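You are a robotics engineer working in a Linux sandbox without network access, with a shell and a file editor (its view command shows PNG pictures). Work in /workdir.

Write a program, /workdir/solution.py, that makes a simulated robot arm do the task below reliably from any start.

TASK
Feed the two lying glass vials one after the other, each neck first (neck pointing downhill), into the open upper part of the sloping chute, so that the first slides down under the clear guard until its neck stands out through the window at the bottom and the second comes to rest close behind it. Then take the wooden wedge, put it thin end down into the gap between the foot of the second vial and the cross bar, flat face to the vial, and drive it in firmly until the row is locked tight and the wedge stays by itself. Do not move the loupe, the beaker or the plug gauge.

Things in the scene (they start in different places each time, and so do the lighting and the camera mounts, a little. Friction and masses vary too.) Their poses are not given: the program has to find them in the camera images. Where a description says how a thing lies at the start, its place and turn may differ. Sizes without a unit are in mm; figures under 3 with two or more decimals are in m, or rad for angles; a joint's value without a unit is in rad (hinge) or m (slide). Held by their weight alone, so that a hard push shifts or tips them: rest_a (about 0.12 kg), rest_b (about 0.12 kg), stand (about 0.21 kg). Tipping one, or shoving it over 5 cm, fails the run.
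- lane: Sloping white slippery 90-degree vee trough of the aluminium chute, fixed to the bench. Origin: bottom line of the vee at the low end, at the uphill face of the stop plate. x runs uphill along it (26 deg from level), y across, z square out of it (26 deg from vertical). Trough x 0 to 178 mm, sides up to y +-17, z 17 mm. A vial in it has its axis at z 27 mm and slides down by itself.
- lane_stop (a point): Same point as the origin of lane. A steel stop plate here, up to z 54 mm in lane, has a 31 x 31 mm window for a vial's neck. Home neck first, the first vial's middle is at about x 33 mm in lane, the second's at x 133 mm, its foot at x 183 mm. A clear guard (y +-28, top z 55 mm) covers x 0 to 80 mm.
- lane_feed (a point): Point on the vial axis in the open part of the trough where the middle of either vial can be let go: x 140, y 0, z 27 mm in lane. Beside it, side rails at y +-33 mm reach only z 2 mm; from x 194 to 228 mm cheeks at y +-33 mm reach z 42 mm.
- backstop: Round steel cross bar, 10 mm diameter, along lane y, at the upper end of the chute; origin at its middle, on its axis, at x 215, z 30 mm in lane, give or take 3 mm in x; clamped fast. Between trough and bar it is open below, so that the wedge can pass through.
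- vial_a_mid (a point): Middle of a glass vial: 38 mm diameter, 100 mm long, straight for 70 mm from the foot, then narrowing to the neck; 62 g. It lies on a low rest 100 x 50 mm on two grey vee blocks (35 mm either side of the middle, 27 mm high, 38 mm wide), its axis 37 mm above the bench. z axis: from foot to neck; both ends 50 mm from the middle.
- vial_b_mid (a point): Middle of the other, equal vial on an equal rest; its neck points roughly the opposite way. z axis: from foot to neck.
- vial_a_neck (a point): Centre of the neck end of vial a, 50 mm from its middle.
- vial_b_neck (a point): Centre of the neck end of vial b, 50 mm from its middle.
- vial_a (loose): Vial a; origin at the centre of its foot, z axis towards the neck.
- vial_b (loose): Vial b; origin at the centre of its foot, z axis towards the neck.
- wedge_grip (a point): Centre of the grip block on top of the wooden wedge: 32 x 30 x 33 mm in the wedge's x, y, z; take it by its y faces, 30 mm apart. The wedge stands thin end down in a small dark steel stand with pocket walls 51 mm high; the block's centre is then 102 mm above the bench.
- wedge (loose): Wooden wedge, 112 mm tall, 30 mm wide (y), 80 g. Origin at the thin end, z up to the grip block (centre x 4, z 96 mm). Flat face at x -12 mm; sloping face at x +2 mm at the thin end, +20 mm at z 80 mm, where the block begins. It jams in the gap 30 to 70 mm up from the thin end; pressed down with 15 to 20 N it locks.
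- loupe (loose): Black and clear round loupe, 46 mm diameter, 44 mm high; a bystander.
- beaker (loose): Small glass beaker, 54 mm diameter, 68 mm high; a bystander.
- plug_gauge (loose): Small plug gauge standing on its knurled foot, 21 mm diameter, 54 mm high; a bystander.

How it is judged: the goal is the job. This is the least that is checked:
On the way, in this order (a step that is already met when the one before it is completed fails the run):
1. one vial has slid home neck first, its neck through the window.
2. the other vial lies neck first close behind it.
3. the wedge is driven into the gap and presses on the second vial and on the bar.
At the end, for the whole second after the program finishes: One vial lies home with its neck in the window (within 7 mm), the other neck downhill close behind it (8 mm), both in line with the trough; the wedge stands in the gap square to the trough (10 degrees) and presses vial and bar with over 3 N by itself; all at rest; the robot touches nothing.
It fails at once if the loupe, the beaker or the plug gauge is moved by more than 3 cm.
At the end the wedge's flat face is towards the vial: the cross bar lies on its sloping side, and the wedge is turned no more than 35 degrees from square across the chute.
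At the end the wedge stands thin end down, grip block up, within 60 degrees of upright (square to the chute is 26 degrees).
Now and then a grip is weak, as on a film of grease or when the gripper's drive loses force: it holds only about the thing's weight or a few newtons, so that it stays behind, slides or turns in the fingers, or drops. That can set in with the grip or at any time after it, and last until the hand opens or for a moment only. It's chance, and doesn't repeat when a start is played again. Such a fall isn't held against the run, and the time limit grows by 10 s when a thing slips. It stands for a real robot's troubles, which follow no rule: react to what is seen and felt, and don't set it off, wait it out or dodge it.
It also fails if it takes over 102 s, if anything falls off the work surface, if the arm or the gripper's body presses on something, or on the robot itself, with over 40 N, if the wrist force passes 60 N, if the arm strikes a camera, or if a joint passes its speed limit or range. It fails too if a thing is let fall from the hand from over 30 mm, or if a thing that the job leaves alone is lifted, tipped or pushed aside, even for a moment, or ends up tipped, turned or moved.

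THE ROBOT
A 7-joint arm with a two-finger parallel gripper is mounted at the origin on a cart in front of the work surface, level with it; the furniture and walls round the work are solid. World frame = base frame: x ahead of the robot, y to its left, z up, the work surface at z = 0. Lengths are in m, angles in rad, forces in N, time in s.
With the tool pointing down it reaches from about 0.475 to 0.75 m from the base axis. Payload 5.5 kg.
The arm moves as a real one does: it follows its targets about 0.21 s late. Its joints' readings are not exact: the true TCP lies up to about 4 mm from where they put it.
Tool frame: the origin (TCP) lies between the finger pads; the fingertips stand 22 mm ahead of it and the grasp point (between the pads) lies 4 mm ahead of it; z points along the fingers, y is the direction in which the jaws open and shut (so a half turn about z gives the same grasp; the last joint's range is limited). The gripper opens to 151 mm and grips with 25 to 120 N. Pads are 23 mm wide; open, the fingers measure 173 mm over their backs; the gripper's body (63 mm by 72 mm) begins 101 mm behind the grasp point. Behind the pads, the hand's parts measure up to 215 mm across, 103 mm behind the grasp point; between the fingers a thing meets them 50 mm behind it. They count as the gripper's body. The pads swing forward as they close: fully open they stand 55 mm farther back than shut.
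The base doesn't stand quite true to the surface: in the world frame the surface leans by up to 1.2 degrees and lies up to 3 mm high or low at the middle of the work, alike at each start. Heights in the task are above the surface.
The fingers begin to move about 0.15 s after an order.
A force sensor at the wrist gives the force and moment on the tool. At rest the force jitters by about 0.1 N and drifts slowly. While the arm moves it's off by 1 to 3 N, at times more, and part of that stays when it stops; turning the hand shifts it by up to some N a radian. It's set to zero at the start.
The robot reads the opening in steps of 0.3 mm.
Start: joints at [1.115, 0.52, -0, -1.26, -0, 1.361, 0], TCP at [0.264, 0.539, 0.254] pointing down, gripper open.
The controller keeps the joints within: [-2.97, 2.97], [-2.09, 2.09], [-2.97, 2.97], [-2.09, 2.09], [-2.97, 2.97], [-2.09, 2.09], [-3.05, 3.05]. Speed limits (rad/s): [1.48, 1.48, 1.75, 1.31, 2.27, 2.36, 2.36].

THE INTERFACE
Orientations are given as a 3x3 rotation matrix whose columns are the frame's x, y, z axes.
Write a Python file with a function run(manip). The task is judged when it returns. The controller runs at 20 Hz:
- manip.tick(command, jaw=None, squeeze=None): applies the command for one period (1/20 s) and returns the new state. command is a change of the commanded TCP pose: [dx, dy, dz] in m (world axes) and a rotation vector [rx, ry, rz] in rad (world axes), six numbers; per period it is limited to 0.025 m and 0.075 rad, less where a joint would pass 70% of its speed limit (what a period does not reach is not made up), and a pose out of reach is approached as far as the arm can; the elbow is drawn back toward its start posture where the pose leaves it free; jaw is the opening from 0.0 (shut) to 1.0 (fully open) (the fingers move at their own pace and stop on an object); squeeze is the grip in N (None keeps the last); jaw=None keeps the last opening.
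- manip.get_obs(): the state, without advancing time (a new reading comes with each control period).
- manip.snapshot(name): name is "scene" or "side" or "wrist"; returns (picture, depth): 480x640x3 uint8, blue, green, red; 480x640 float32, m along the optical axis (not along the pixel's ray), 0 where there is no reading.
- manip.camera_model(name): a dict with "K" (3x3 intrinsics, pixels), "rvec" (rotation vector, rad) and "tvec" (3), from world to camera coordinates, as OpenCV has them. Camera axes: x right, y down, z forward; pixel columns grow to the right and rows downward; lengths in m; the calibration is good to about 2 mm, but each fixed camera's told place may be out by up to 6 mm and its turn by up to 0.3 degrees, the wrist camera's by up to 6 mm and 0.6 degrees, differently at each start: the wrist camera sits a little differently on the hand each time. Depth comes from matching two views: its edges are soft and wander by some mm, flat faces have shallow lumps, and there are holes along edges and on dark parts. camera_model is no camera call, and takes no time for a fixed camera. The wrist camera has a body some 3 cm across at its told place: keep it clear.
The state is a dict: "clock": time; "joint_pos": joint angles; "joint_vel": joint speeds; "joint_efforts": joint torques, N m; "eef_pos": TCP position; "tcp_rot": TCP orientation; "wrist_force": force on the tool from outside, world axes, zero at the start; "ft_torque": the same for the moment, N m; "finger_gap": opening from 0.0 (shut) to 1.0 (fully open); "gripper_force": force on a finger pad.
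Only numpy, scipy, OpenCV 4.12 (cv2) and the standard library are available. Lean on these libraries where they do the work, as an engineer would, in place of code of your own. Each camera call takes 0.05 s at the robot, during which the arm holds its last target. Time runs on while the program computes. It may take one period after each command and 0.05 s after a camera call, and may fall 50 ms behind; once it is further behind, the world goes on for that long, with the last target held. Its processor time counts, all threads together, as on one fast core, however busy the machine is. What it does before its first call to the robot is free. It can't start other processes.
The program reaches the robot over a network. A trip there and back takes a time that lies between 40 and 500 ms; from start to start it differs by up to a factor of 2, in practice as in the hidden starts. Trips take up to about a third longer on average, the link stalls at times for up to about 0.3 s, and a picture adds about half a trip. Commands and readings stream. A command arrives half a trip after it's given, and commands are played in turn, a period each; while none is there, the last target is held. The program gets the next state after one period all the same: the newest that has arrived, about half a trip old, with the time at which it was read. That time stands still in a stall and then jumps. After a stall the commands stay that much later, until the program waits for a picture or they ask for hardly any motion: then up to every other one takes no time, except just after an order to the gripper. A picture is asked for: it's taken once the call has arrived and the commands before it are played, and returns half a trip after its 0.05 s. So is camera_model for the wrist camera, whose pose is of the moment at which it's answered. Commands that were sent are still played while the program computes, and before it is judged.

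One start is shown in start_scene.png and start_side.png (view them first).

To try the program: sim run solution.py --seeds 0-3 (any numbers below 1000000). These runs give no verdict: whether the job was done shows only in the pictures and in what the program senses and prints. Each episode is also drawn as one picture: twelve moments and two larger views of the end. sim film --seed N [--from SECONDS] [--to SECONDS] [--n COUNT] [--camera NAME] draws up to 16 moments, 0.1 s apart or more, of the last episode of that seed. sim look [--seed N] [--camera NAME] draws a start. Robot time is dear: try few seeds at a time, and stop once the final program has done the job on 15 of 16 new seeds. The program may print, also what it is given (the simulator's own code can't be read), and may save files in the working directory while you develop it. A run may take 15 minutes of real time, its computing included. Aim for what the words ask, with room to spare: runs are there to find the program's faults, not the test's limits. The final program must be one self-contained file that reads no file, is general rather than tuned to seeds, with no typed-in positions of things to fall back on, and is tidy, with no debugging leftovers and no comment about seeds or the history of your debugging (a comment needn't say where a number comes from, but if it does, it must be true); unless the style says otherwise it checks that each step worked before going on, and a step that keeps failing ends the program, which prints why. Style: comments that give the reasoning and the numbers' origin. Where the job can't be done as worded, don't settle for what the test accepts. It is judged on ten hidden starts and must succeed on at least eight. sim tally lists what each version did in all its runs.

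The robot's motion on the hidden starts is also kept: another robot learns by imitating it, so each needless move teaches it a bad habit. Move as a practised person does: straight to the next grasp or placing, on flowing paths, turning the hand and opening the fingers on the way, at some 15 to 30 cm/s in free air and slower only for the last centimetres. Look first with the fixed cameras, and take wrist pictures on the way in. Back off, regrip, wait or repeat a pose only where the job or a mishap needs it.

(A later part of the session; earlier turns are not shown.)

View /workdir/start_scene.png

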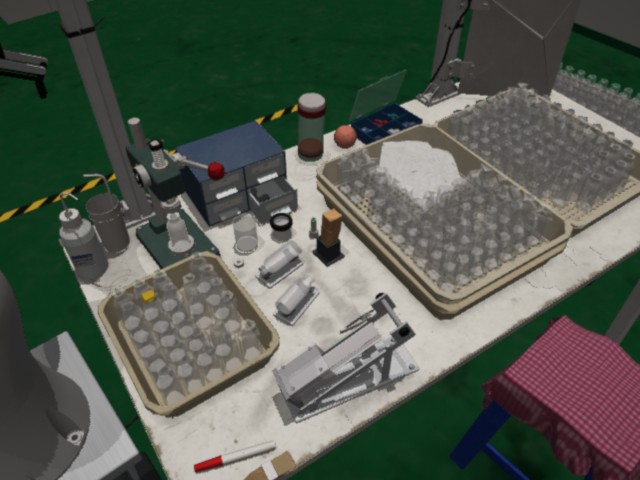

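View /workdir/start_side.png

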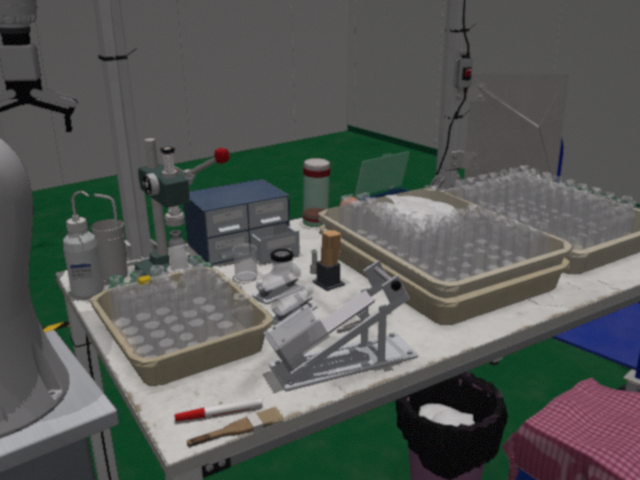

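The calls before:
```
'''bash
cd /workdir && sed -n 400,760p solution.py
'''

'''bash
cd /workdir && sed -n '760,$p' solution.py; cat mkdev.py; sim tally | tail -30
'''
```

```text
        return None
    tree, guesses = cKDTree(points), []
    for seed in thin(points, 50):
        patch = points[tree.query_ball_point(seed, 0.045)]
        if len(patch) > 100:
            guess = long_axis(patch) @ shift(z=-0.012)      # the seen half's centre is above the axis
            on_shape = np.abs(vial_shape(guess.local(points[near(VIAL, guess, points, 0.005)]))) < 0.004
            guesses.append((on_shape.sum() * (guess.p[2] > 0.009), guess))
    best = []
    for _, guess in sorted(guesses, key=lambda entry: -entry[0]):
        if len(best) < 4 and all(np.linalg.norm(guess.p - other.p) > 0.03 for other in best):
            best.append(guess)
    found = [fit_vial(guess, points, (0.008, 0.002)) for guess in best]
    found = [vial for vial in found if vial.count > 250 and vial.share > 0.7 and vial.pose.p[2] > 0.01]
    if not found:
        return None
    # A fit the wrong way round settles about 20 mm from the true one, so that is tried as well.
    vial = max(found, key=lambda vial: vial.count)
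    return max(vial, fit_vial(vial.pose @ shift(x=0.02), points, (0.008, 0.002)), key=lambda vial: vial.count).pose


def find_upright_wedge(wood, places):
    """The wedge if it stands at one of the places, or None."""
    best = max((fit(WEDGE, place, wood, (10, 8, 20, 6, 15, 6), (0.008, 0.002)) for place in places),
               key=lambda wedge: wedge.count)
    return best.pose if best.count > 100 and best.share > 0.7 else None


# ---------------------------------------------------------------- arm

JOINT_SPEEDS = np.array([1.48, 1.48, 1.31, 2.27, 2.36, 2.36])       # all but joint 3
JOINT_RANGES = np.array([2.8, 2.0, 2.03, 2.8, 2.0, 2.9])            # a little inside the limits


def joint_angles(p, R):
    """Joints 1, 2, 4, 5, 6, 7 for arrays of tool poses, with joint 3 at zero as the controller prefers.

    The link lengths reproduce the tool pose that the robot reports from its joints.
    """
    shoulder, upper, fore, hand = 0.36, 0.42, 0.40, 0.3872
    wrist = p - hand * R[:, :, 2]
    q1, out, up = heading(wrist.T), np.hypot(wrist[:, 0], wrist[:, 1]), wrist[:, 2] - shoulder
    bend = np.arccos(np.clip((out ** 2 + up ** 2 - upper ** 2 - fore ** 2) / (2 * upper * fore), -1, 1))
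    q2 = np.arctan2(out, up) - np.arctan2(fore * np.sin(bend), upper + fore * np.cos(bend))
    forearm = Rotation.from_euler("ZY", np.column_stack([q1, q2 + bend]))
    wrist_joints = (forearm.inv() * Rotation.from_matrix(R * [-1, -1, 1])).as_euler("ZYZ")
    return np.column_stack([q1, q2, -bend, wrist_joints])


def within_reach(p, R):
    q = joint_angles(p, R)
    return (np.abs(q) < JOINT_RANGES).all(axis=1) & (q[:, 2] < -0.35) & (q[:, 4] > 0.3)


def stacked(poses):
    return np.array([pose.p for pose in poses]), np.array([pose.R for pose in poses])


def to_coordinates(poses):
    """Position, yaw and tilt, the yaw wound so that blending never takes the last joint past its stop."""
    p, R = stacked(poses)
    axis = np.cross([0, 0, -1], R[:, :, 2])
    tilt = axis / np.sinc(np.arccos(np.clip(-R[:, 2, 2], -1, 1)) / np.pi)[:, None]
    yaw = heading(Rotation.from_rotvec(-tilt).apply(R[:, :, 0]).T)
    q = joint_angles(p, R)
    yaw += 2 * np.pi * np.round((q[:, 0] - q[:, 5] - yaw) / (2 * np.pi))
    return np.column_stack([p, yaw, tilt[:, :2]])


def from_coordinates(x):
    tilt = Rotation.from_rotvec(np.column_stack([x[:, 4:], np.zeros(len(x))]))
    return x[:, :3], (tilt * Rotation.from_euler("z", x[:, 3:4])).as_matrix() @ DOWN.R


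def curve(poses, count):
    """A path from the first pose to the last that rounds the corners at those between."""
    degree = min(2, len(poses) - 1)
    knots = np.r_[[0] * degree, np.linspace(0, 1, len(poses) - degree + 1), [1] * degree]
    return BSpline(knots, to_coordinates(poses), degree)(np.linspace(0, 1, count))


def timed(x, first_speed, top_speed, last_speed):
    """One point of the path for each period, within what the controller passes on in full."""
    p, R = from_coordinates(x)
    steps = np.linalg.norm(np.diff(p, axis=0), axis=1)
    gone = np.cumsum(steps)
    speed = np.minimum(top_speed, np.minimum(first_speed + 6 * gone, last_speed + 5 * (gone[-1] - gone)))
    turns = Rotation.from_matrix(R[1:] @ R[:-1].transpose(0, 2, 1)).magnitude()
    joints = np.abs(np.diff(np.unwrap(joint_angles(p, R), axis=0), axis=0)) / (0.62 * JOINT_SPEEDS)
    times = np.r_[0, np.cumsum(np.max([steps / speed, turns / 1.42, joints.max(axis=1)], axis=0) + 1e-6)]
    window = np.hanning(9)      # eases the start, the stop and the corners
    ticks = np.arange(-2, np.ceil(times[-1] / DT) + 4) * DT
    x = np.column_stack([np.interp(ticks, times, column) for column in x.T])
    return convolve1d(x, window / window.sum(), axis=0, mode="nearest")


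class Arm:
    def __init__(self, manip):
        self.manip = manip
        self.state = manip.get_obs()
        self.target = self.pose
        self.grip_gap = None        # the opening at which the thing in the hand was gripped
        self.forces = deque([self.state["wrist_force"]], maxlen=3)

    @property
    def pose(self):
        return Pose(np.array(self.state["eef_pos"]), np.array(self.state["tcp_rot"]))

    @property
    def gap(self):
        return self.state["finger_gap"] * STROKE

    @property
    def force(self):
        return np.mean(self.forces, axis=0)

    @property
    def grip_is_weak(self):
        return self.state["gripper_force"] < 0.3 * SQUEEZE

    def step(self, pose, opening=None, squeeze=None):
        rotation = Rotation.from_matrix(pose.R @ self.target.R.T).as_rotvec()
        self.state = self.manip.tick(np.r_[pose.p - self.target.p, rotation],
                                     jaw=None if opening is None else opening / STROKE, squeeze=squeeze)
        self.target = pose
        self.forces.append(self.state["wrist_force"])
        if self.grip_gap and self.gap < self.grip_gap - 0.005:
            self.grip_gap = None
            self.recoil(NARROW)
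            raise Mishap("it slipped out of the fingers")

    def recoil(self, opening=None):
        """Take back at once the part of a descent that the lagging arm has not yet made."""
        ahead = max(0.0, self.pose.p[2] + 0.003 - self.target.p[2])
        way = (self.pose.raised(0.003).p - self.target.p) * (ahead > 0.003)
        periods = int(np.linalg.norm(way) / 0.012) + 1
        for _ in range(periods):
            self.step(Pose(self.target.p + way / periods, self.target.R), opening)
            opening = None

    def move(self, *poses, opening=None, first_speed=0.1, top_speed=0.28, last_speed=0.12, bump=15, watch=None):
        """Follow a rounded path, giving up if the force on the hand grows beyond `bump`."""
        limit = max(bump, np.linalg.norm(self.force) + 5)
        path = timed(curve((self.target,) + poses, 150), first_speed, top_speed, last_speed)
        for p, R in zip(*from_coordinates(path)):
            self.step(Pose(p, R), opening)
            opening = None
            if np.linalg.norm(self.state["wrist_force"]) > limit:
                self.recoil()
                self.settle(0.001)
                raise Mishap("the hand ran into something")
            if watch:
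                watch()

    def settle(self, distance):
        """Wait until the arm is that near its target; if it stops short, take the target from the arm."""
        for _ in range(30):
            if np.linalg.norm(self.pose.p - self.target.p) < distance:
                return
            self.step(self.target)
        self.target = self.pose

    def grip(self, width):
        self.step(self.target, 0.0, SQUEEZE)
        still = 0
        for _ in range(40):
            before = self.state
            self.step(self.target)
            if self.state["clock"] > before["clock"]:       # a stalled link repeats its last reading
                resting = abs(before["finger_gap"] - self.state["finger_gap"]) * STROKE < 0.0005
                still = still + 1 if resting and self.gap < width + 0.006 else 0
                if still >= (3 if self.grip_is_weak else 1):
                    break
        # The pads give 1 mm under 28 N (measured). Too wide a grip means the wrong faces, or askew.
        excess = self.gap + self.state["gripper_force"] / 28000 - width
        if not -0.005 < excess < 0.0014:
            raise Mishap(f"the fingers closed to {1000 * self.gap:.0f} mm")
        self.grip_gap = self.gap

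    def release(self, opening=OPEN):
        width, self.grip_gap = self.gap, None
        self.step(self.target, opening)
        for _ in range(40):
            if self.gap > min(width + 0.006, opening - 0.003):
                return
            self.step(self.target)
        raise Failure("the fingers do not open")


# ---------------------------------------------------------------- keeping clear

# The hand as spheres in the tool frame: x, y, z and radius with room to spare, in mm. The last of BODY is
# the camera.
BODY = np.array([(0, 0, -120, 60), (0, 0, -170, 65), (0, 0, -220, 70), (0, 0, -270, 80), (0, 0, -325, 90),
                 (0, 0, -387, 110), (81, 20, -201, 45)]) / 1000
HAND = np.vstack([BODY, np.array([(0, side * y, z, r) for side in (-1, 1) for y, z, r in
                                  ((40, 4, 16), (42, -18, 18), (52, -48, 28), (42, -80, 30))]) / 1000])
# Pad, pad holder, inner and outer link (measured): half width, reach outside the opening, start behind the tip.
FINGER_PARTS = np.array([(12, 8, 0), (13, 13, 15), (13, 21, 42), (23, 34, 58)]) / 1000


def intrusion(spheres, tree, p, R, margin=0.0):
    """How deep the seen surroundings reach into the spheres at the worst of the poses."""
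    centres = p[:, None] + spheres[:, :3] @ R.transpose(0, 2, 1)
    return (spheres[:, 3] + margin - tree.query(centres, distance_upper_bound=0.15)[0]).max(initial=0.0)


def finger_room(points, tool, grasp):
    """Least distance from the points to the space that the fingers sweep as they come down and close."""
    x, y, z = tool.local(points).T
    room = np.inf
    for gap in (grasp.opening, grasp.width):
        tip = 0.022 - 0.08 + np.sqrt(0.08 ** 2 - (gap / 2) ** 2)        # 80 mm links give the stated swing
        for half, reach, behind in FINGER_PARTS:
            outside = np.maximum(np.maximum(np.abs(x) - half, np.abs(y) - gap / 2 - reach), z - tip + behind)
            room = outside.min(initial=room)
    return room


def voxels(points, size, least=1):
    cells = np.round(points / size).astype(np.int64)
    _, first, counts = np.unique(cells @ [1 << 24, 1 << 12, 1], return_index=True, return_counts=True)
    return points[first[counts >= least]]


def without(model, pose, points, margin=0.01):
    own = near(model, pose, points, margin)
    own[own] = model.shape(pose.local(points[own])) < margin
    return points[~own]


def surroundings(points, hand):
    """What the hand may hit. Things that rise towards the picture's upper edge are taken to go on up."""
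    q = hand.local(points)
    own = (np.hypot(q[:, 0], q[:, 1]) < 0.14) & (q[:, 2] < 0.05)
    points = voxels(points[(points[:, 2] > 0.013) & ~own], 0.006)
    posts = voxels(points[points[:, 2] > 0.37] * [1, 1, 0], 0.01, least=2)
    return np.vstack([points] + [posts + [0, 0, z] for z in np.arange(0.37, 0.9, 0.03)])


def best_route(start, routes, goal, tree, margin):
    """Of several lists of corners, the shortest that is within reach and clear between its ends."""
    costs = []
    for corners in routes:
        p, R = from_coordinates(curve([start, *corners, goal], 40))
        between = np.minimum(np.linalg.norm(p - start.p, axis=1), np.linalg.norm(p - goal.p, axis=1)) > 0.05
        costs.append(np.linalg.norm(np.diff(p, axis=0), axis=1).sum() + 5 * (~within_reach(p, R)).mean()
                     + 30 * intrusion(HAND, tree, p[between], R[between], margin))
    return routes[np.argmin(costs)]


def swings(start, goal):
    """Routes round the robot's base, drawn in and raised by various amounts, from the start to the work."""
    azimuths = heading(start.p) + (heading(goal.p) - heading(start.p)) * np.array([0.08, 0.5, 0.9])
    return [[turn("z", azimuth) @ shift(radius, 0, height) @ DOWN for azimuth in azimuths]
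            + [goal @ shift(z=-0.5 * (height - goal.p[2]))]
            for radius, height in product((0.52, 0.44, 0.40, 0.36, 0.33), (0.26, 0.32, 0.38, 0.44))]


def at_least(height, pose):
    return pose.raised(max(0.0, height - pose.p[2]))


# ---------------------------------------------------------------- grasps

# Middle of a vial as it is let go: between the guard and the bar, 4 mm above its seat.
FEED = shift(0.143, 0, AXIS_Z + 0.004)
SECOND_PLACE = shift(FOOT_X - 0.05, 0, AXIS_Z)
# The wedge where it would first touch both the vial and a bar in mid-range.
NOMINAL_SEAT = shift(FOOT_X + 0.012, 0, BAR_Z - 0.057)
# Held by the upper 19 mm of its block, even the deepest wedge leaves the fingertips above the cheeks.
TOP_HOLD = shift(0.004, 0, 0.114) @ DOWN
LOOK_BACK = shift(z=-0.085)     # from a grasp to where its wrist picture is taken

# The tool is at thing @ roll @ hold when picking and at place @ hold when placing. slide is how far the
# thing can sink between the pads before it drops out.
Grasp = namedtuple("Grasp", "roll hold width slide opening")
TOP_GRASP = Grasp(shift(), TOP_HOLD, 0.030, 0.019, NARROW)


def vial_grasps(vial, fallen):
    """Grasps with their costs.

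    The hand may roll about the vial, lean along it (which leaves it more upright at the chute, where
    the elbow is nearly folded) and face either way; with the camera outward, as it travels, it need not
    turn among the things. It holds the centre of mass, with the fingertips 11 mm past the axis, which
    keeps them above the trough's edges at FEED. A fallen vial may need a narrower or shallower grasp, or
    one nearer an end.
    """
    ways = product((0, 0.014, -0.014), (0, 0.004), (OPEN, NARROW)) if fallen else [(0, 0, OPEN)]
    rolls = [(roll, turn("x", roll * DEG)) for roll in (0, -8, 8, -16, 16, -24, 24)]
    for flip, lean, (along, up, opening) in product((0, np.pi), (9, 4, 14), ways):
        hold = shift(x=0.005 + along) @ turn("y", lean * DEG) @ turn("z", flip) @ DOWN @ shift(z=-0.0085 - up)
        facing = np.cos(heading(vial.R[:, 0]) + flip - heading(vial.p))
        cost = -15 * facing + 0.2 * abs(lean - 9) + 300 * abs(along) + 1000 * up + 3 * (opening < OPEN)
        for roll, rolled in rolls:
            yield cost + 0.2 * abs(roll), Grasp(rolled, hold, 2 * VIAL_RADIUS, 0.011 - up, opening)


def wedge_grasps():
    return [(0, TOP_GRASP), (10, TOP_GRASP._replace(hold=TOP_HOLD @ turn("z", np.pi)))]


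def choose_grasp(thing, grasps, place, clutter):
    """The cheapest grasp that is clear at the thing and within reach there and at the place, and its room."""
    grasps = sorted(grasps, key=lambda entry: entry[0])
    tools = [thing @ grasp.roll @ grasp.hold for _, grasp in grasps]
    reachable = (within_reach(*stacked(tools)) & within_reach(*stacked([tool @ LOOK_BACK for tool in tools]))
                 & within_reach(*stacked([place @ grasp.hold for _, grasp in grasps])))
    if not reachable.any():
        raise Failure("a thing lies out of reach")
    tree = cKDTree(clutter)
    close = clutter[tree.query_ball_point(tools[0].p, 0.13)]
    best_cost, best = np.inf, None
    for i in np.flatnonzero(reachable):
        (cost, grasp), tool = grasps[i], tools[i]
        if cost >= best_cost:
            break
        room = finger_room(close, tool, grasp)
        cost += 8000 * max(0, 0.005 - room) + 1000 * intrusion(BODY, tree, *stacked([tool, tool @ LOOK_BACK]))
        if cost < best_cost:
            best_cost, best = cost, (grasp, room)
    return best


def seen_hold(model, tool, hold, points):
    """The tool's pose in the frame of the thing as it really sits: it can slide and turn on the pads."""
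    jaw = np.abs(hold.R[:, 1])
    slack = np.r_[10 - 9 * jaw, 0.7 + 10 * jaw]
    for angle in (0, 25, -25, 50, -50):
        seen = fit(model, tool @ turn("y", angle * DEG) @ hold.inv(), points, slack)
        if seen.count > 500 and seen.share > 0.9:
            return seen.pose.inv() @ tool
    raise Mishap("the thing in the fingers cannot be made out")


def squared(seen, hold, most):
    """The seen hold with at most `most` of its turn made good by the hand; the chute squares the rest."""
    twist = Rotation.from_matrix(hold.R.T @ seen.R).as_rotvec()
    twist *= min(1.0, most / max(np.linalg.norm(twist), 1e-9))
    return Pose(seen.p, hold.R @ Rotation.from_rotvec(twist).as_matrix())


# ---------------------------------------------------------------- the job

class Job:
    def __init__(self, manip):
        self.manip = manip
        self.arm = Arm(manip)
        self.scene_model = manip.camera_model("scene")
        wrist_model = manip.camera_model("wrist")
        self.wrist_K = wrist_model["K"]
        self.wrist_mount = self.arm.pose.inv() @ camera_pose(wrist_model)
        self.mount_checked = False
        self.bench = None

        view = self.scene_view()
        heights = HeightMap(view.points)
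        self.lane = self.scene_lane = find_lane(heights, view.points)
        self.vials = find_rested_vials(heights, view.points)
        self.wedge = self.in_stand = find_stood_wedge(heights, view)
```

```text
        self.wedge = self.in_stand = find_stood_wedge(heights, view)
        if len(self.vials) < 2 or self.wedge is None:
            raise Failure("the two vials and the wedge are not all to be seen")
        # The vial nearer the chute goes first, so that neither is carried over the other.
        self.vials.sort(key=lambda vial: np.linalg.norm(vial.p - self.lane.p))
        self.clutter = surroundings(view.points, self.arm.pose)
        self.fixed = without(WEDGE, self.wedge, self.clutter, 0.015)
        for vial in self.vials:
            self.fixed = without(VIAL, vial, self.fixed, 0.015)
        self.fed = 0            # vials let go in the chute
        self.seat = self.lane @ NOMINAL_SEAT        # where the wedge first touches both vial and bar
        self.grasp = None       # the last grasp
        self.picked_at = None   # and the tool's pose at it
        self.surveyed = False   # whether things were found anew after a mishap
        self.exit = None        # corners by which the hand leaves where it is; None at the start

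    # ---- looking

    def scene_view(self):
        """The scene camera's points, with heights counted from the bench."""
        picture, depth = self.manip.snapshot("scene")
        points, pixels = depth_points(depth, self.scene_model["K"])
        camera, wood = camera_pose(self.scene_model), wooden(picture)
        points = camera.world(points)
        if self.bench is None:
            self.bench = bench_plane(points)
        keep = in_reach(points) & (points[:, 2] > -0.03)
        return View(levelled(points[keep], self.bench), wood[pixels][keep], wood, camera)

    def wrist_view(self):
        """The wrist camera's points without those of the hand."""
        self.arm.settle(0.006)      # the rest is covered while the call travels
        picture, depth = self.manip.snapshot("wrist")
        self.arm.state = self.manip.get_obs()
        points, pixels = depth_points(depth, self.wrist_K)
        points = self.wrist_mount.world(points)
        if not self.mount_checked:
            error = camera_seat_error(points)
            self.wrist_mount, points = shift(*-error) @ self.wrist_mount, points - error
            self.mount_checked = True
        x, y, z = points.T
        between = (np.abs(y) < self.arm.gap / 2 - 0.002) & (z > -0.04)
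        keep = (z > 0.026) | between | ((np.abs(x) > 0.026) & (z > -0.05))
        tool, wood = self.arm.pose, wooden(picture)
        return View(tool.world(points[keep]), wood[pixels][keep], wood, tool @ self.wrist_mount)

    def refine_lane(self, points):
        found = fit(LANE, self.lane, points, (5, 6, 5, 0.4, 0.4, 1.2), (0.005, 0.0015))
        if found.count < 200:
            raise Mishap("the chute is not clear in the wrist picture")
        self.lane = found.pose

    def open_trough(self, scene):
        """What the scene camera shows in the open part of the trough: "free", "second vial" or "blocked"."""
        q = self.scene_lane.local(scene.points)
        q = q[(np.abs(q[:, 1]) < 0.024) & (q[:, 2] > 0.023) & (q[:, 2] < 0.08) & (q[:, 0] > 0.092) & (q[:, 0] < 0.2)]
        if len(q) < 60:
            return "free"
        second = fit_vial(SECOND_PLACE, q[q[:, 2] < 0.052], ROUGH)
        in_place = second.pose.R[0, 0] > 0.99 and np.linalg.norm(second.pose.p - SECOND_PLACE.p) < 0.01
        return "second vial" if second.count > 300 and in_place else "blocked"

    def check_chute(self):
        """The first vial must have gone under the guard; where the second rests shows that both are home."""
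        if self.fed and self.open_trough(self.scene_view()) != ("free", "second vial")[self.fed - 1]:
            self.fed -= 1
            raise Mishap("the last vial has not slid down into its place")

    def survey(self):
        """After a mishap, look at the chute and the bench from above and find out anew where things are."""
        middle = self.lane.world([0.08, 0, 0]) * 0.6 + self.in_stand.p * 0.4
        self.travel(shift(*middle[:2] * 0.5 / np.hypot(*middle[:2]), 0.25) @ turn("y", -10 * DEG) @ DOWN)
        scene, wrist = self.scene_view(), self.wrist_view()
        self.surveyed = True
        # The foot of a vial that is home stands just out of the guard, where the wrist camera sees it.
        q = self.lane.local(wrist.points)
        home = ((np.abs(q[:, 0] - 0.083) < 0.008) & (np.hypot(q[:, 1], q[:, 2] - 0.032) < 0.014)).sum() > 30
        self.fed = 2 if self.open_trough(scene) == "second vial" else min(max(self.fed, int(home)), 1)

        to_world = self.lane @ self.scene_lane.inv()
        fixed, plane = to_world.world(self.fixed), bench_plane(wrist.points)
        fresh = wrist.points[in_reach(wrist.points) & (levelled(wrist.points, plane)[:, 2] > 0.004)]
        bench = grid(range(300, 800, 6), range(-450, 300, 6), [0])
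        self.clutter = np.vstack([fixed, voxels(fresh, 0.004, least=2), levelled(bench, -plane)])

        points, wood = np.vstack([wrist.points, to_world.world(scene.points)]), np.r_[wrist.wood, scene.wood]
        keep = in_reach(points) & (points[:, 2] > 0.01) & (points[:, 2] < 0.225)
        points, wood = points[keep], wood[keep]
        changed = cKDTree(fixed).query(points, distance_upper_bound=0.006)[0] > 0.006
        loose = without(VIAL, self.lane @ SECOND_PLACE @ shift(x=-0.1), voxels(points[changed & ~wood], 0.003))
        self.vials = []
        while len(self.vials) < 2 - self.fed:
            vial = find_fallen_vial(loose)
            if vial is None:
                raise Mishap("a vial is not to be found")
            self.vials.append(vial)
            loose = without(VIAL, vial, loose)
        self.vials.sort(key=lambda vial: np.linalg.norm(vial.p - self.lane.p))
        if self.fed == 2:
            self.wedge = find_upright_wedge(voxels(points[changed & wood], 0.003), [self.in_stand, self.seat])
            if self.wedge is None:
                raise Failure("the wedge has fallen over, and the hand cannot take it upright from there")

    def plan(self, model, thing, grasps, place):
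        """Choose a grasp. Only the wrist camera's survey is sharp enough to rule them all out."""
        clutter = without(model, thing, self.clutter, 0.005 if self.surveyed else 0.012)
        grasp, room = choose_grasp(thing, grasps, place, clutter)
        if self.surveyed and room < -0.001:
            raise Mishap("there is no room for the fingers where it lies")
        return grasp

    # ---- moving

    def travel(self, goal, opening=OPEN):
        """Bring the empty hand to a pose from which it looks."""
        start, tree = self.arm.target, cKDTree(self.clutter)
        if self.exit is None:
            corners = best_route(start, swings(start, goal), goal, tree, 0.03)
            opening = OPEN      # the first wrist picture measures the fingers at this opening
        else:
            routes = [self.exit] + [self.exit + [at_least(z, (self.exit or [start])[-1]), at_least(z, goal)]
                                    for z in (0.18, 0.22, 0.27)]
            corners = best_route(start, routes, goal, tree, 0.0)
        self.exit = []
        self.arm.move(*corners, goal, opening=opening)

    def take(self, tool, grasp):
        arm = self.arm
        arm.move(tool @ shift(z=-0.055), tool @ shift(z=-0.03), tool, opening=grasp.opening,
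                 last_speed=0.02 if self.surveyed else 0.06)
        arm.settle(0.008 if grasp.opening == OPEN else 0.003)       # the rest is covered while the fingers close
        self.grasp, self.picked_at = grasp, tool
        arm.grip(grasp.width)

    def carry(self, *poses):
        """Lift the thing and bring it to the last pose. A grip that fades at the outset is renewed.

        Farther on, going back is no safer than going on, and the next picture shows any slip.
        """
        arm = self.arm

        def lift():
            return np.linalg.norm(arm.target.p - self.picked_at.p)

        def watch():
            if arm.grip_is_weak and lift() < 0.04:      # the wedge is still in its pocket
                raise WeakGrip("the grip is weak")

        for _ in range(3):
            try:
                return arm.move(*poses, first_speed=0.06, watch=watch)
            except WeakGrip:
                if lift() > 0.012:
                    raise
                print("the grip is weak; gripping again")
                arm.release(NARROW)
                arm.move(self.picked_at)
                arm.settle(0.004)
                arm.grip(self.grasp.width)
        raise Mishap("the grip stays weak")

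    def beside_chute(self, x, distance, z):
        """A place in the lane's frame, on the side from which the hand comes."""
        return self.lane @ shift(x, distance * np.sign(self.lane.local(self.arm.target.p)[1]), z)

    def put_back(self):
        """Let the held thing go where it was taken from, just so high that it clears however it has slid."""
        arm, tool = self.arm, self.picked_at
        low = tool.raised(self.grasp.slide)
        try:
            if np.linalg.norm(arm.target.p - tool.p) > 0.06:
                arm.move(at_least(0.22, arm.target), tool.raised(0.15), tool.raised(0.07))
                arm.move(low, top_speed=0.02, bump=5)
            elif arm.target.p[2] > low.p[2]:
                arm.move(low, first_speed=0.2, bump=5)
            arm.settle(0.005)
        finally:
            arm.release(NARROW)

    def mind_grip(self):
        if self.arm.grip_is_weak:
            raise WeakGrip("the grip is weak")

    # ---- vials

    def feed_vial(self):
        arm, vial = self.arm, self.vials[0]
        grasp = self.plan(VIAL, vial, vial_grasps(vial, self.surveyed), self.lane @ FEED)
        self.travel(vial @ grasp.roll @ grasp.hold @ LOOK_BACK, grasp.opening)
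        seen = fit_vial(vial, self.wrist_view().points)
        self.check_chute()
        if seen.count < 1000 or seen.share < 0.85:
            raise Mishap("the vial is not where it was seen")
        self.clutter, self.vials[0] = without(VIAL, vial, self.clutter), seen.pose
        if angle_between(seen.pose.R[:, 0], vial.R[:, 0]) > 30 * DEG:
            grasp = self.plan(VIAL, seen.pose, vial_grasps(seen.pose, self.surveyed), self.lane @ FEED)
        tool = seen.pose @ grasp.roll @ grasp.hold
        self.take(tool, grasp)

        # Seen from a little to the side, the trough is not hidden by the vial.
        self.carry(tool @ shift(z=-0.04), tool @ shift(z=-max(0.13, 0.17 - tool.p[2])),
                   self.beside_chute(0.130, 0.09, 0.09) @ grasp.hold, self.beside_chute(0.135, 0.04, 0.09) @ grasp.hold)
        points = self.wrist_view().points
        hold = seen_hold(VIAL, arm.pose, grasp.hold, points)
        self.refine_lane(without(VIAL, arm.pose @ hold.inv(), points))
        hold, goal = squared(hold, grasp.hold, 10 * DEG), self.lane @ FEED
        over = goal @ shift(z=0.055) @ hold
        try:
            arm.move(over, goal @ shift(z=0.025) @ hold, goal @ hold, last_speed=0.04, bump=20, watch=self.mind_grip)
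        except WeakGrip:        # it may be sinking between the pads: stop short by as much as it can sink
            print("the grip is weak; letting the vial go early")
            aside = abs(goal.local((arm.target @ hold.inv()).p)[1]) > 0.004
            arm.move(*[over] * aside, goal @ shift(z=grasp.slide - 0.002) @ hold, first_speed=0.2, bump=20)
        arm.settle(0.004)
        arm.release()
        self.fed += 1
        del self.vials[0]
        self.exit = [goal @ shift(z=0.03) @ hold, goal @ shift(-0.005, 0, 0.075) @ hold]

    # ---- wedge

    def pick_wedge(self, in_gap):
        wedge = self.wedge
        if in_gap:
            grasp, look = TOP_GRASP, wedge @ TOP_HOLD @ LOOK_BACK
            if np.linalg.norm(look.p - self.arm.target.p) > 0.04:
                self.travel(look, NARROW)
            view = self.wrist_view()
            seen = fit(WEDGE, wedge, view.points[view.wood], (8, 8, 8, 4, 4, 4))
        else:
            # On the way from the chute, 9 cm short of the wedge, the camera sees its top and its side.
            back = turn("z", heading(self.lane.world(FEED.p) - wedge.p)).world([0.09, 0, 0.075])
            self.travel(shift(*back) @ wedge @ TOP_HOLD)
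            seen = fit_stood_wedge(wedge, self.wrist_view(), self.wrist_K)
            self.check_chute()
            self.clutter, self.in_stand = without(WEDGE, wedge, self.clutter, 0.02), seen.pose
            grasp = self.plan(WEDGE, seen.pose, wedge_grasps(), self.seat)
        if seen.count < 400 or seen.share < 0.8:
            raise Mishap("the wedge is not where it was seen")
        self.wedge = seen.pose
        self.take(seen.pose @ grasp.hold, grasp)

    def find_seat(self, points):
        """The pose in which the wedge first touches both the second vial's foot and the bar."""
        self.refine_lane(points)
        q = self.lane.local(points)
        x, y, z = q.T
        on_bar = q[(np.abs(x - BAR_X) < 0.011) & (np.abs(y) < 0.026) & (np.abs(z - 0.033) < 0.006)]
        vial = fit(VIAL, SECOND_PLACE, q[(z > 0.02) & (x > 0.09) & (x < 0.2)],
                   (3, 1.5, 1, 0.1, 0.3, 0.3), (0.003, 0.0015))
        if len(on_bar) < 40 or vial.count < 100:
            return self.lane @ NOMINAL_SEAT     # the gap is hidden, but it leaves the thin end 6 mm each way
        bar = least_squares(lambda c: np.hypot(on_bar[:, 0] - c[0], on_bar[:, 2] - c[1]) - BAR_RADIUS,
                            [BAR_X, BAR_Z], loss="cauchy", f_scale=0.001).x[0]
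        foot = vial.pose.p[0] + 0.05
        jam_height = (bar - BAR_RADIUS * np.hypot(1, WEDGE_TAPER) - foot - 0.014) / WEDGE_TAPER
        return self.lane @ shift(foot + 0.012, vial.pose.p[1], BAR_Z - np.clip(jam_height, 0.035, 0.072))

    def bring_wedge(self):
        """Carry the wedge to the chute and lower it until it nearly touches. Returns its hold and the free force."""
        arm, tool, hold = self.arm, self.arm.target, self.grasp.hold
        look = self.beside_chute(0.18, 0.045, 0.065) @ hold
        # Straight up until the thin end has left the pocket.
        self.carry(tool.raised(0.03), tool.raised(0.075), tool.raised(0.13),
                   self.beside_chute(0.18, 0.11, 0.065) @ hold, look)
        try:
            return self.lower_wedge(wary=not arm.grip_is_weak)
        except WeakGrip:
            print("the grip is weak; looking again how the wedge hangs")
            arm.move(arm.target @ shift(z=arm.target.local(look.p)[2]), first_speed=0.2)
            return self.lower_wedge(wary=False)

    def lower_wedge(self, wary):
        arm, grasp = self.arm, self.grasp
        view, free = self.wrist_view(), arm.force
        seen = seen_hold(WEDGE, arm.pose, grasp.hold, view.points[view.wood])
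        self.seat = seat = self.find_seat(without(WEDGE, arm.pose @ seen.inv(), view.points))
        hold = squared(seen, grasp.hold, 4 * DEG)
        # A wedge that has turned on the pads is aimed by its thin end; the gap then squares it.
        tip = np.array([-0.005, 0, 0])
        aim = shift(*tip - (hold @ seen.inv()).world(tip))
        mouth = 0.046 - self.lane.local(seat.p)[2]      # the seat's depth below the vial's top

        def above(height):      # in the middle of the room that the taper leaves at that height
            return seat @ shift(min(height * WEDGE_TAPER / 2, 0.0065) - 0.001, 0, height)

        def watch():            # with its thin end in the gap it can no longer swing away
            if wary and seat.local((arm.pose @ hold.inv()).p)[2] > mouth - 0.008:
                self.mind_grip()

        sound = wary and np.linalg.norm(aim.p) < 0.004
        arm.move(above(mouth + 0.018) @ aim @ hold, above(mouth) @ aim @ hold, above(mouth - 0.025) @ aim @ hold,
                 above(0.012) @ hold, top_speed=0.28 if sound else 0.05, last_speed=0.04, bump=20, watch=watch)
        return hold, free

    def drive(self, hold, free):
        """Press the wedge down along the bar, yielding sideways. True once it resists with DRIVE_FORCE.

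        Measured: the row gives about 13 mm beyond the first touch and stiffens to 2.5 N/mm, and an order
        shows in the force 0.45 s later. The gains are small enough for that delay.
        """
        arm, axes = self.arm, self.lane.R
        for _ in range(160):
            force = (arm.force - free) @ axes
            if force[2] > DRIVE_FORCE:
                return True
            depth = -self.seat.local((arm.target @ hold.inv()).p)[2]
            fingertips = self.lane.local(arm.target.world([0, 0, 0.02]))[2]
            if arm.grip_is_weak or depth > 0.028 or fingertips < 0.039:
                return False
            coming = force[2] + 2500 * (arm.pose.p - arm.target.p) @ axes[:, 2]     # once the arm has caught up
            down = np.clip(0.002 * (DRIVE_FORCE + 5 - coming), 0.0015, 0.018)
            slope = WEDGE_TAPER if depth > 0 else WEDGE_TAPER / 2
            velocity = np.r_[0.00025 * force[:2] - [slope * down, 0], -down]
            arm.step(Pose(arm.target.p + axes @ velocity * DT, arm.target.R))
        return False

    def lock_row(self):
        """One try at the wedge. True if it is seen to stay where it was driven."""
        arm = self.arm
        in_gap = np.linalg.norm(self.wedge.p - self.seat.p) < np.linalg.norm(self.wedge.p - self.in_stand.p)
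        free = arm.force
        self.pick_wedge(in_gap)
        hold, free = (TOP_HOLD, free) if in_gap else self.bring_wedge()
        driven = self.drive(hold, free)
        arm.release(NARROW)
        left = arm.pose @ hold.inv()
        arm.move(arm.target @ shift(z=-0.04), arm.target @ shift(z=-0.065))
        view = self.wrist_view()
        seen = fit(WEDGE, left, view.points[view.wood], (8, 4, 12, 3, 10, 3), (0.008, 0.0015))
        if seen.count < 400 or seen.share < 0.8:
            raise Mishap("the wedge is not where it was left")
        self.wedge = seen.pose
        stayed = left.local(seen.pose.world(TOP_HOLD.p))[2] - TOP_HOLD.p[2] < 0.004
        square = Rotation.from_matrix(self.lane.R.T @ seen.pose.R).magnitude() < 7 * DEG
        if driven and stayed and square:
            return True
        print("the wedge is not yet tight and square")
        return False

    # ---- the whole

    def recover(self):
        """Empty the hand and find the things again."""
        arm = self.arm
        if arm.grip_gap:
            self.put_back()
        elif arm.gap < NARROW - 0.002:
            arm.release(NARROW)
        lifted = np.inf if self.picked_at is None else np.linalg.norm(arm.pose.p - self.picked_at.p)
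        self.picked_at = None
        # By the place of the grasp, the thing has most likely stayed behind; the next look will tell.
        if lifted < 0.06:
            self.exit = [arm.target @ shift(z=-0.04)] if lifted < 0.03 else []
        else:
            self.exit = [arm.target @ shift(z=-0.04)] if arm.target.p[2] < 0.22 else []
            self.survey()

    def do(self):
        setbacks, upset = 0, False
        while setbacks <= 7:
            try:
                if upset:
                    self.recover()
                    upset = False
                while self.fed < 2:
                    self.feed_vial()
                if self.lock_row():
                    print("done: the row is locked")
                    return
            except Mishap as mishap:
                print(f"{self.arm.state['clock']:.1f} s: {mishap}")
                upset = True
            setbacks += 1
        raise Failure("too many tries have failed")


def run(manip):
    try:
        Job(manip).do()
    except Failure as reason:
        print("stopped:", reason)
# builds dev.py = solution.py + logging
import sys
s=open('/workdir/solution.py').read()
s+='''

import pickle as _pk, time as _tm, traceback as _tb
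_LOG={'ticks':[],'snaps':[]}
_of=fit
def fit(model,guess,points,*a,**k):
    r=_of(model,guess,points,*a,**k)
    if _M.n and (_LOG.get('v') or model is not VIAL and len(a)<3 and model is not LANE):
        d=guess.inv()@r.pose
        print('   %.2f fit'%_M.t,model.shape.__name__[:5],r.count,round(r.share,2),(r.pose.p*1e3).round(1),'d',(d.p*1e3).round(1),np.degrees(Rotation.from_matrix(d.R).as_rotvec()).round(1),'yaw',round(heading(r.pose.R[:,0])/DEG),'c %.0f'%r.cost)
    return r
class _M:
    n=0;t=0
    def __init__(s,m): s.m=m
    def get_obs(s): return s.m.get_obs()
    def camera_model(s,n):
        r=s.m.camera_model(n);_LOG[n]=r;return r
    def snapshot(s,n):
        r=s.m.snapshot(n);_pk.dump((n,r,s.m.get_obs()),open('/workdir/data/p_%.5f_%02d.pkl'%(_LOG['scene']['tvec'][0],len(_LOG['snaps'])),'wb'));_LOG['snaps'].append(n);return r
    def tick(s,c,jaw=None,squeeze=None):
        if '_inject' in globals(): jaw=_inject(_LOG.get('job'),jaw)
        o=s.m.tick(c,jaw=jaw,squeeze=squeeze);_M.n+=1;_M.t=o['clock'];_LOG['ticks'].append((c,jaw,o))
        j=_LOG.get('job');w=bool(j.arm.grip_gap) and o['gripper_force']<15
        if w!=_LOG.get('w',False): print('   %.2f WEAK'%_M.t,w,round(o['gripper_force'],1),(o['eef_pos']*1e3).round())
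        _LOG['w']=w
        if np.linalg.norm(o['wrist_force'])>27: print('   %.2f FORCE'%_M.t,o['wrist_force'].round(),(o['eef_pos']*1e3).round(1))
        return o
def _wrap(cls,name):
    f=getattr(cls,name)
    def g(self,*a,**k):
        print('%.2f'%_M.t,name)
        if name=='survey': _LOG['v']=1
        r=f(self,*a,**k)
        if name=='drive': print('   %.2f driven'%_M.t,r,((self.arm.force-a[1])@self.lane.R).round(1),'depth',(self.seat.local((self.arm.pose@a[0].inv()).p)*1e3).round(1),'seat',(self.lane.local(self.seat.p)*1e3).round(1))
        if name=='open_trough': print('   ',r)
        if name=='grip': print('   gap %.1f force %.1f'%(self.gap*1e3,self.state['gripper_force']))
        return r
    setattr(cls,name,g)
for _n in ('feed_vial','pick_wedge','bring_wedge','drive','survey','put_back','restand_wedge','open_trough'):
    if hasattr(Job,_n): _wrap(Job,_n)
for _n in ('grip','release'): _wrap(Arm,_n)
_og=choose_grasp
def choose_grasp(t,g,pl,tree):
    r=_og(t,g,pl,tree);g=r[0];tool=t@g.roll@g.hold
    print('   grasp roll',np.degrees(Rotation.from_matrix(g.roll.R).as_rotvec()[0]).round(),'z',g.hold.R[:,2].round(2),'x',g.hold.R[:,0].round(2),g.opening,'room %.3f'%r[1],(g.hold.p*1e3).round(),'body %.3f'%intrusion(BODY,cKDTree(tree),*stacked([tool,tool@LOOK_BACK])));return r
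_oc=camera_seat_error
def camera_seat_error(p):
    e=_oc(p);print('   seat err',(e*1e3).round(1));return e
_oi=Job.__init__
def _init(self,m):
    _LOG['job']=self;_oi(self,m);print('tag %.5f'%_LOG['scene']['tvec'][0])
Job.__init__=_init
_run=run
def run(manip):
    try:
        _run(_M(manip))
        EXTRA
    except Exception: print(_tb.format_exc())
    _LOG.pop('job',None)
    _pk.dump(_LOG,open('/workdir/data/r_%.5f.pkl'%_LOG['scene']['tvec'][0],'wb'))
'''.replace('EXTRA','globals().get("_extra",lambda j:0)(_LOG["job"])')
if len(sys.argv)>1: s+=open(sys.argv[1]).read()
open('/workdir/dev.py','w').write(s)
version 1, cap.py: 6 runs, on seeds 0-5; peak wrist force 0 N, highest fall 0 mm, largest shift of a thing to be left alone 0 mm
version 2, cap2.py: 4 runs, on seeds 0-3; peak wrist force 2 N, highest fall 0 mm, largest shift of a thing to be left alone 0 mm
version 3, dev.py: 4 runs, on seeds 0-3; peak wrist force 20 N, highest fall 5 mm, largest shift of a thing to be left alone 2 mm
version 4, dev.py: 4 runs, on seeds 4-7; peak wrist force 72 N, highest fall 5 mm, largest shift of a thing to be left alone 2 mm
version 5, cap3.py: 8 runs, on seeds 4-11; peak wrist force 3 N, highest fall 0 mm, largest shift of a thing to be left alone 0 mm
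version 6, dev.py: 2 runs, on seeds 6,9; peak wrist force 66 N, highest fall 6 mm, largest shift of a thing to be left alone 1 mm
version 7, dev.py: 2 runs, on seeds 6,10; peak wrist force 61 N, highest fall 6 mm, largest shift of a thing to be left alone 2 mm
version 8, dev.py: 8 runs, on seeds 11-18; peak wrist force 34 N, highest fall 6 mm, largest shift of a thing to be left alone 2 mm
version 9, dev.py: 4 runs, on seeds 14,19-21; peak wrist force 64 N, highest fall 131 mm, largest shift of a thing to be left alone 23 mm
version 10, dev.py: 2 runs, on seeds 20-21; peak wrist force 36 N, highest fall 124 mm, largest shift of a thing to be left alone 10 mm
version 11, dev.py: 4 runs, on seeds 22-25; peak wrist force 12 N, highest fall 127 mm, largest shift of a thing to be left alone 3 mm
The program as it stands hasn't run.
```

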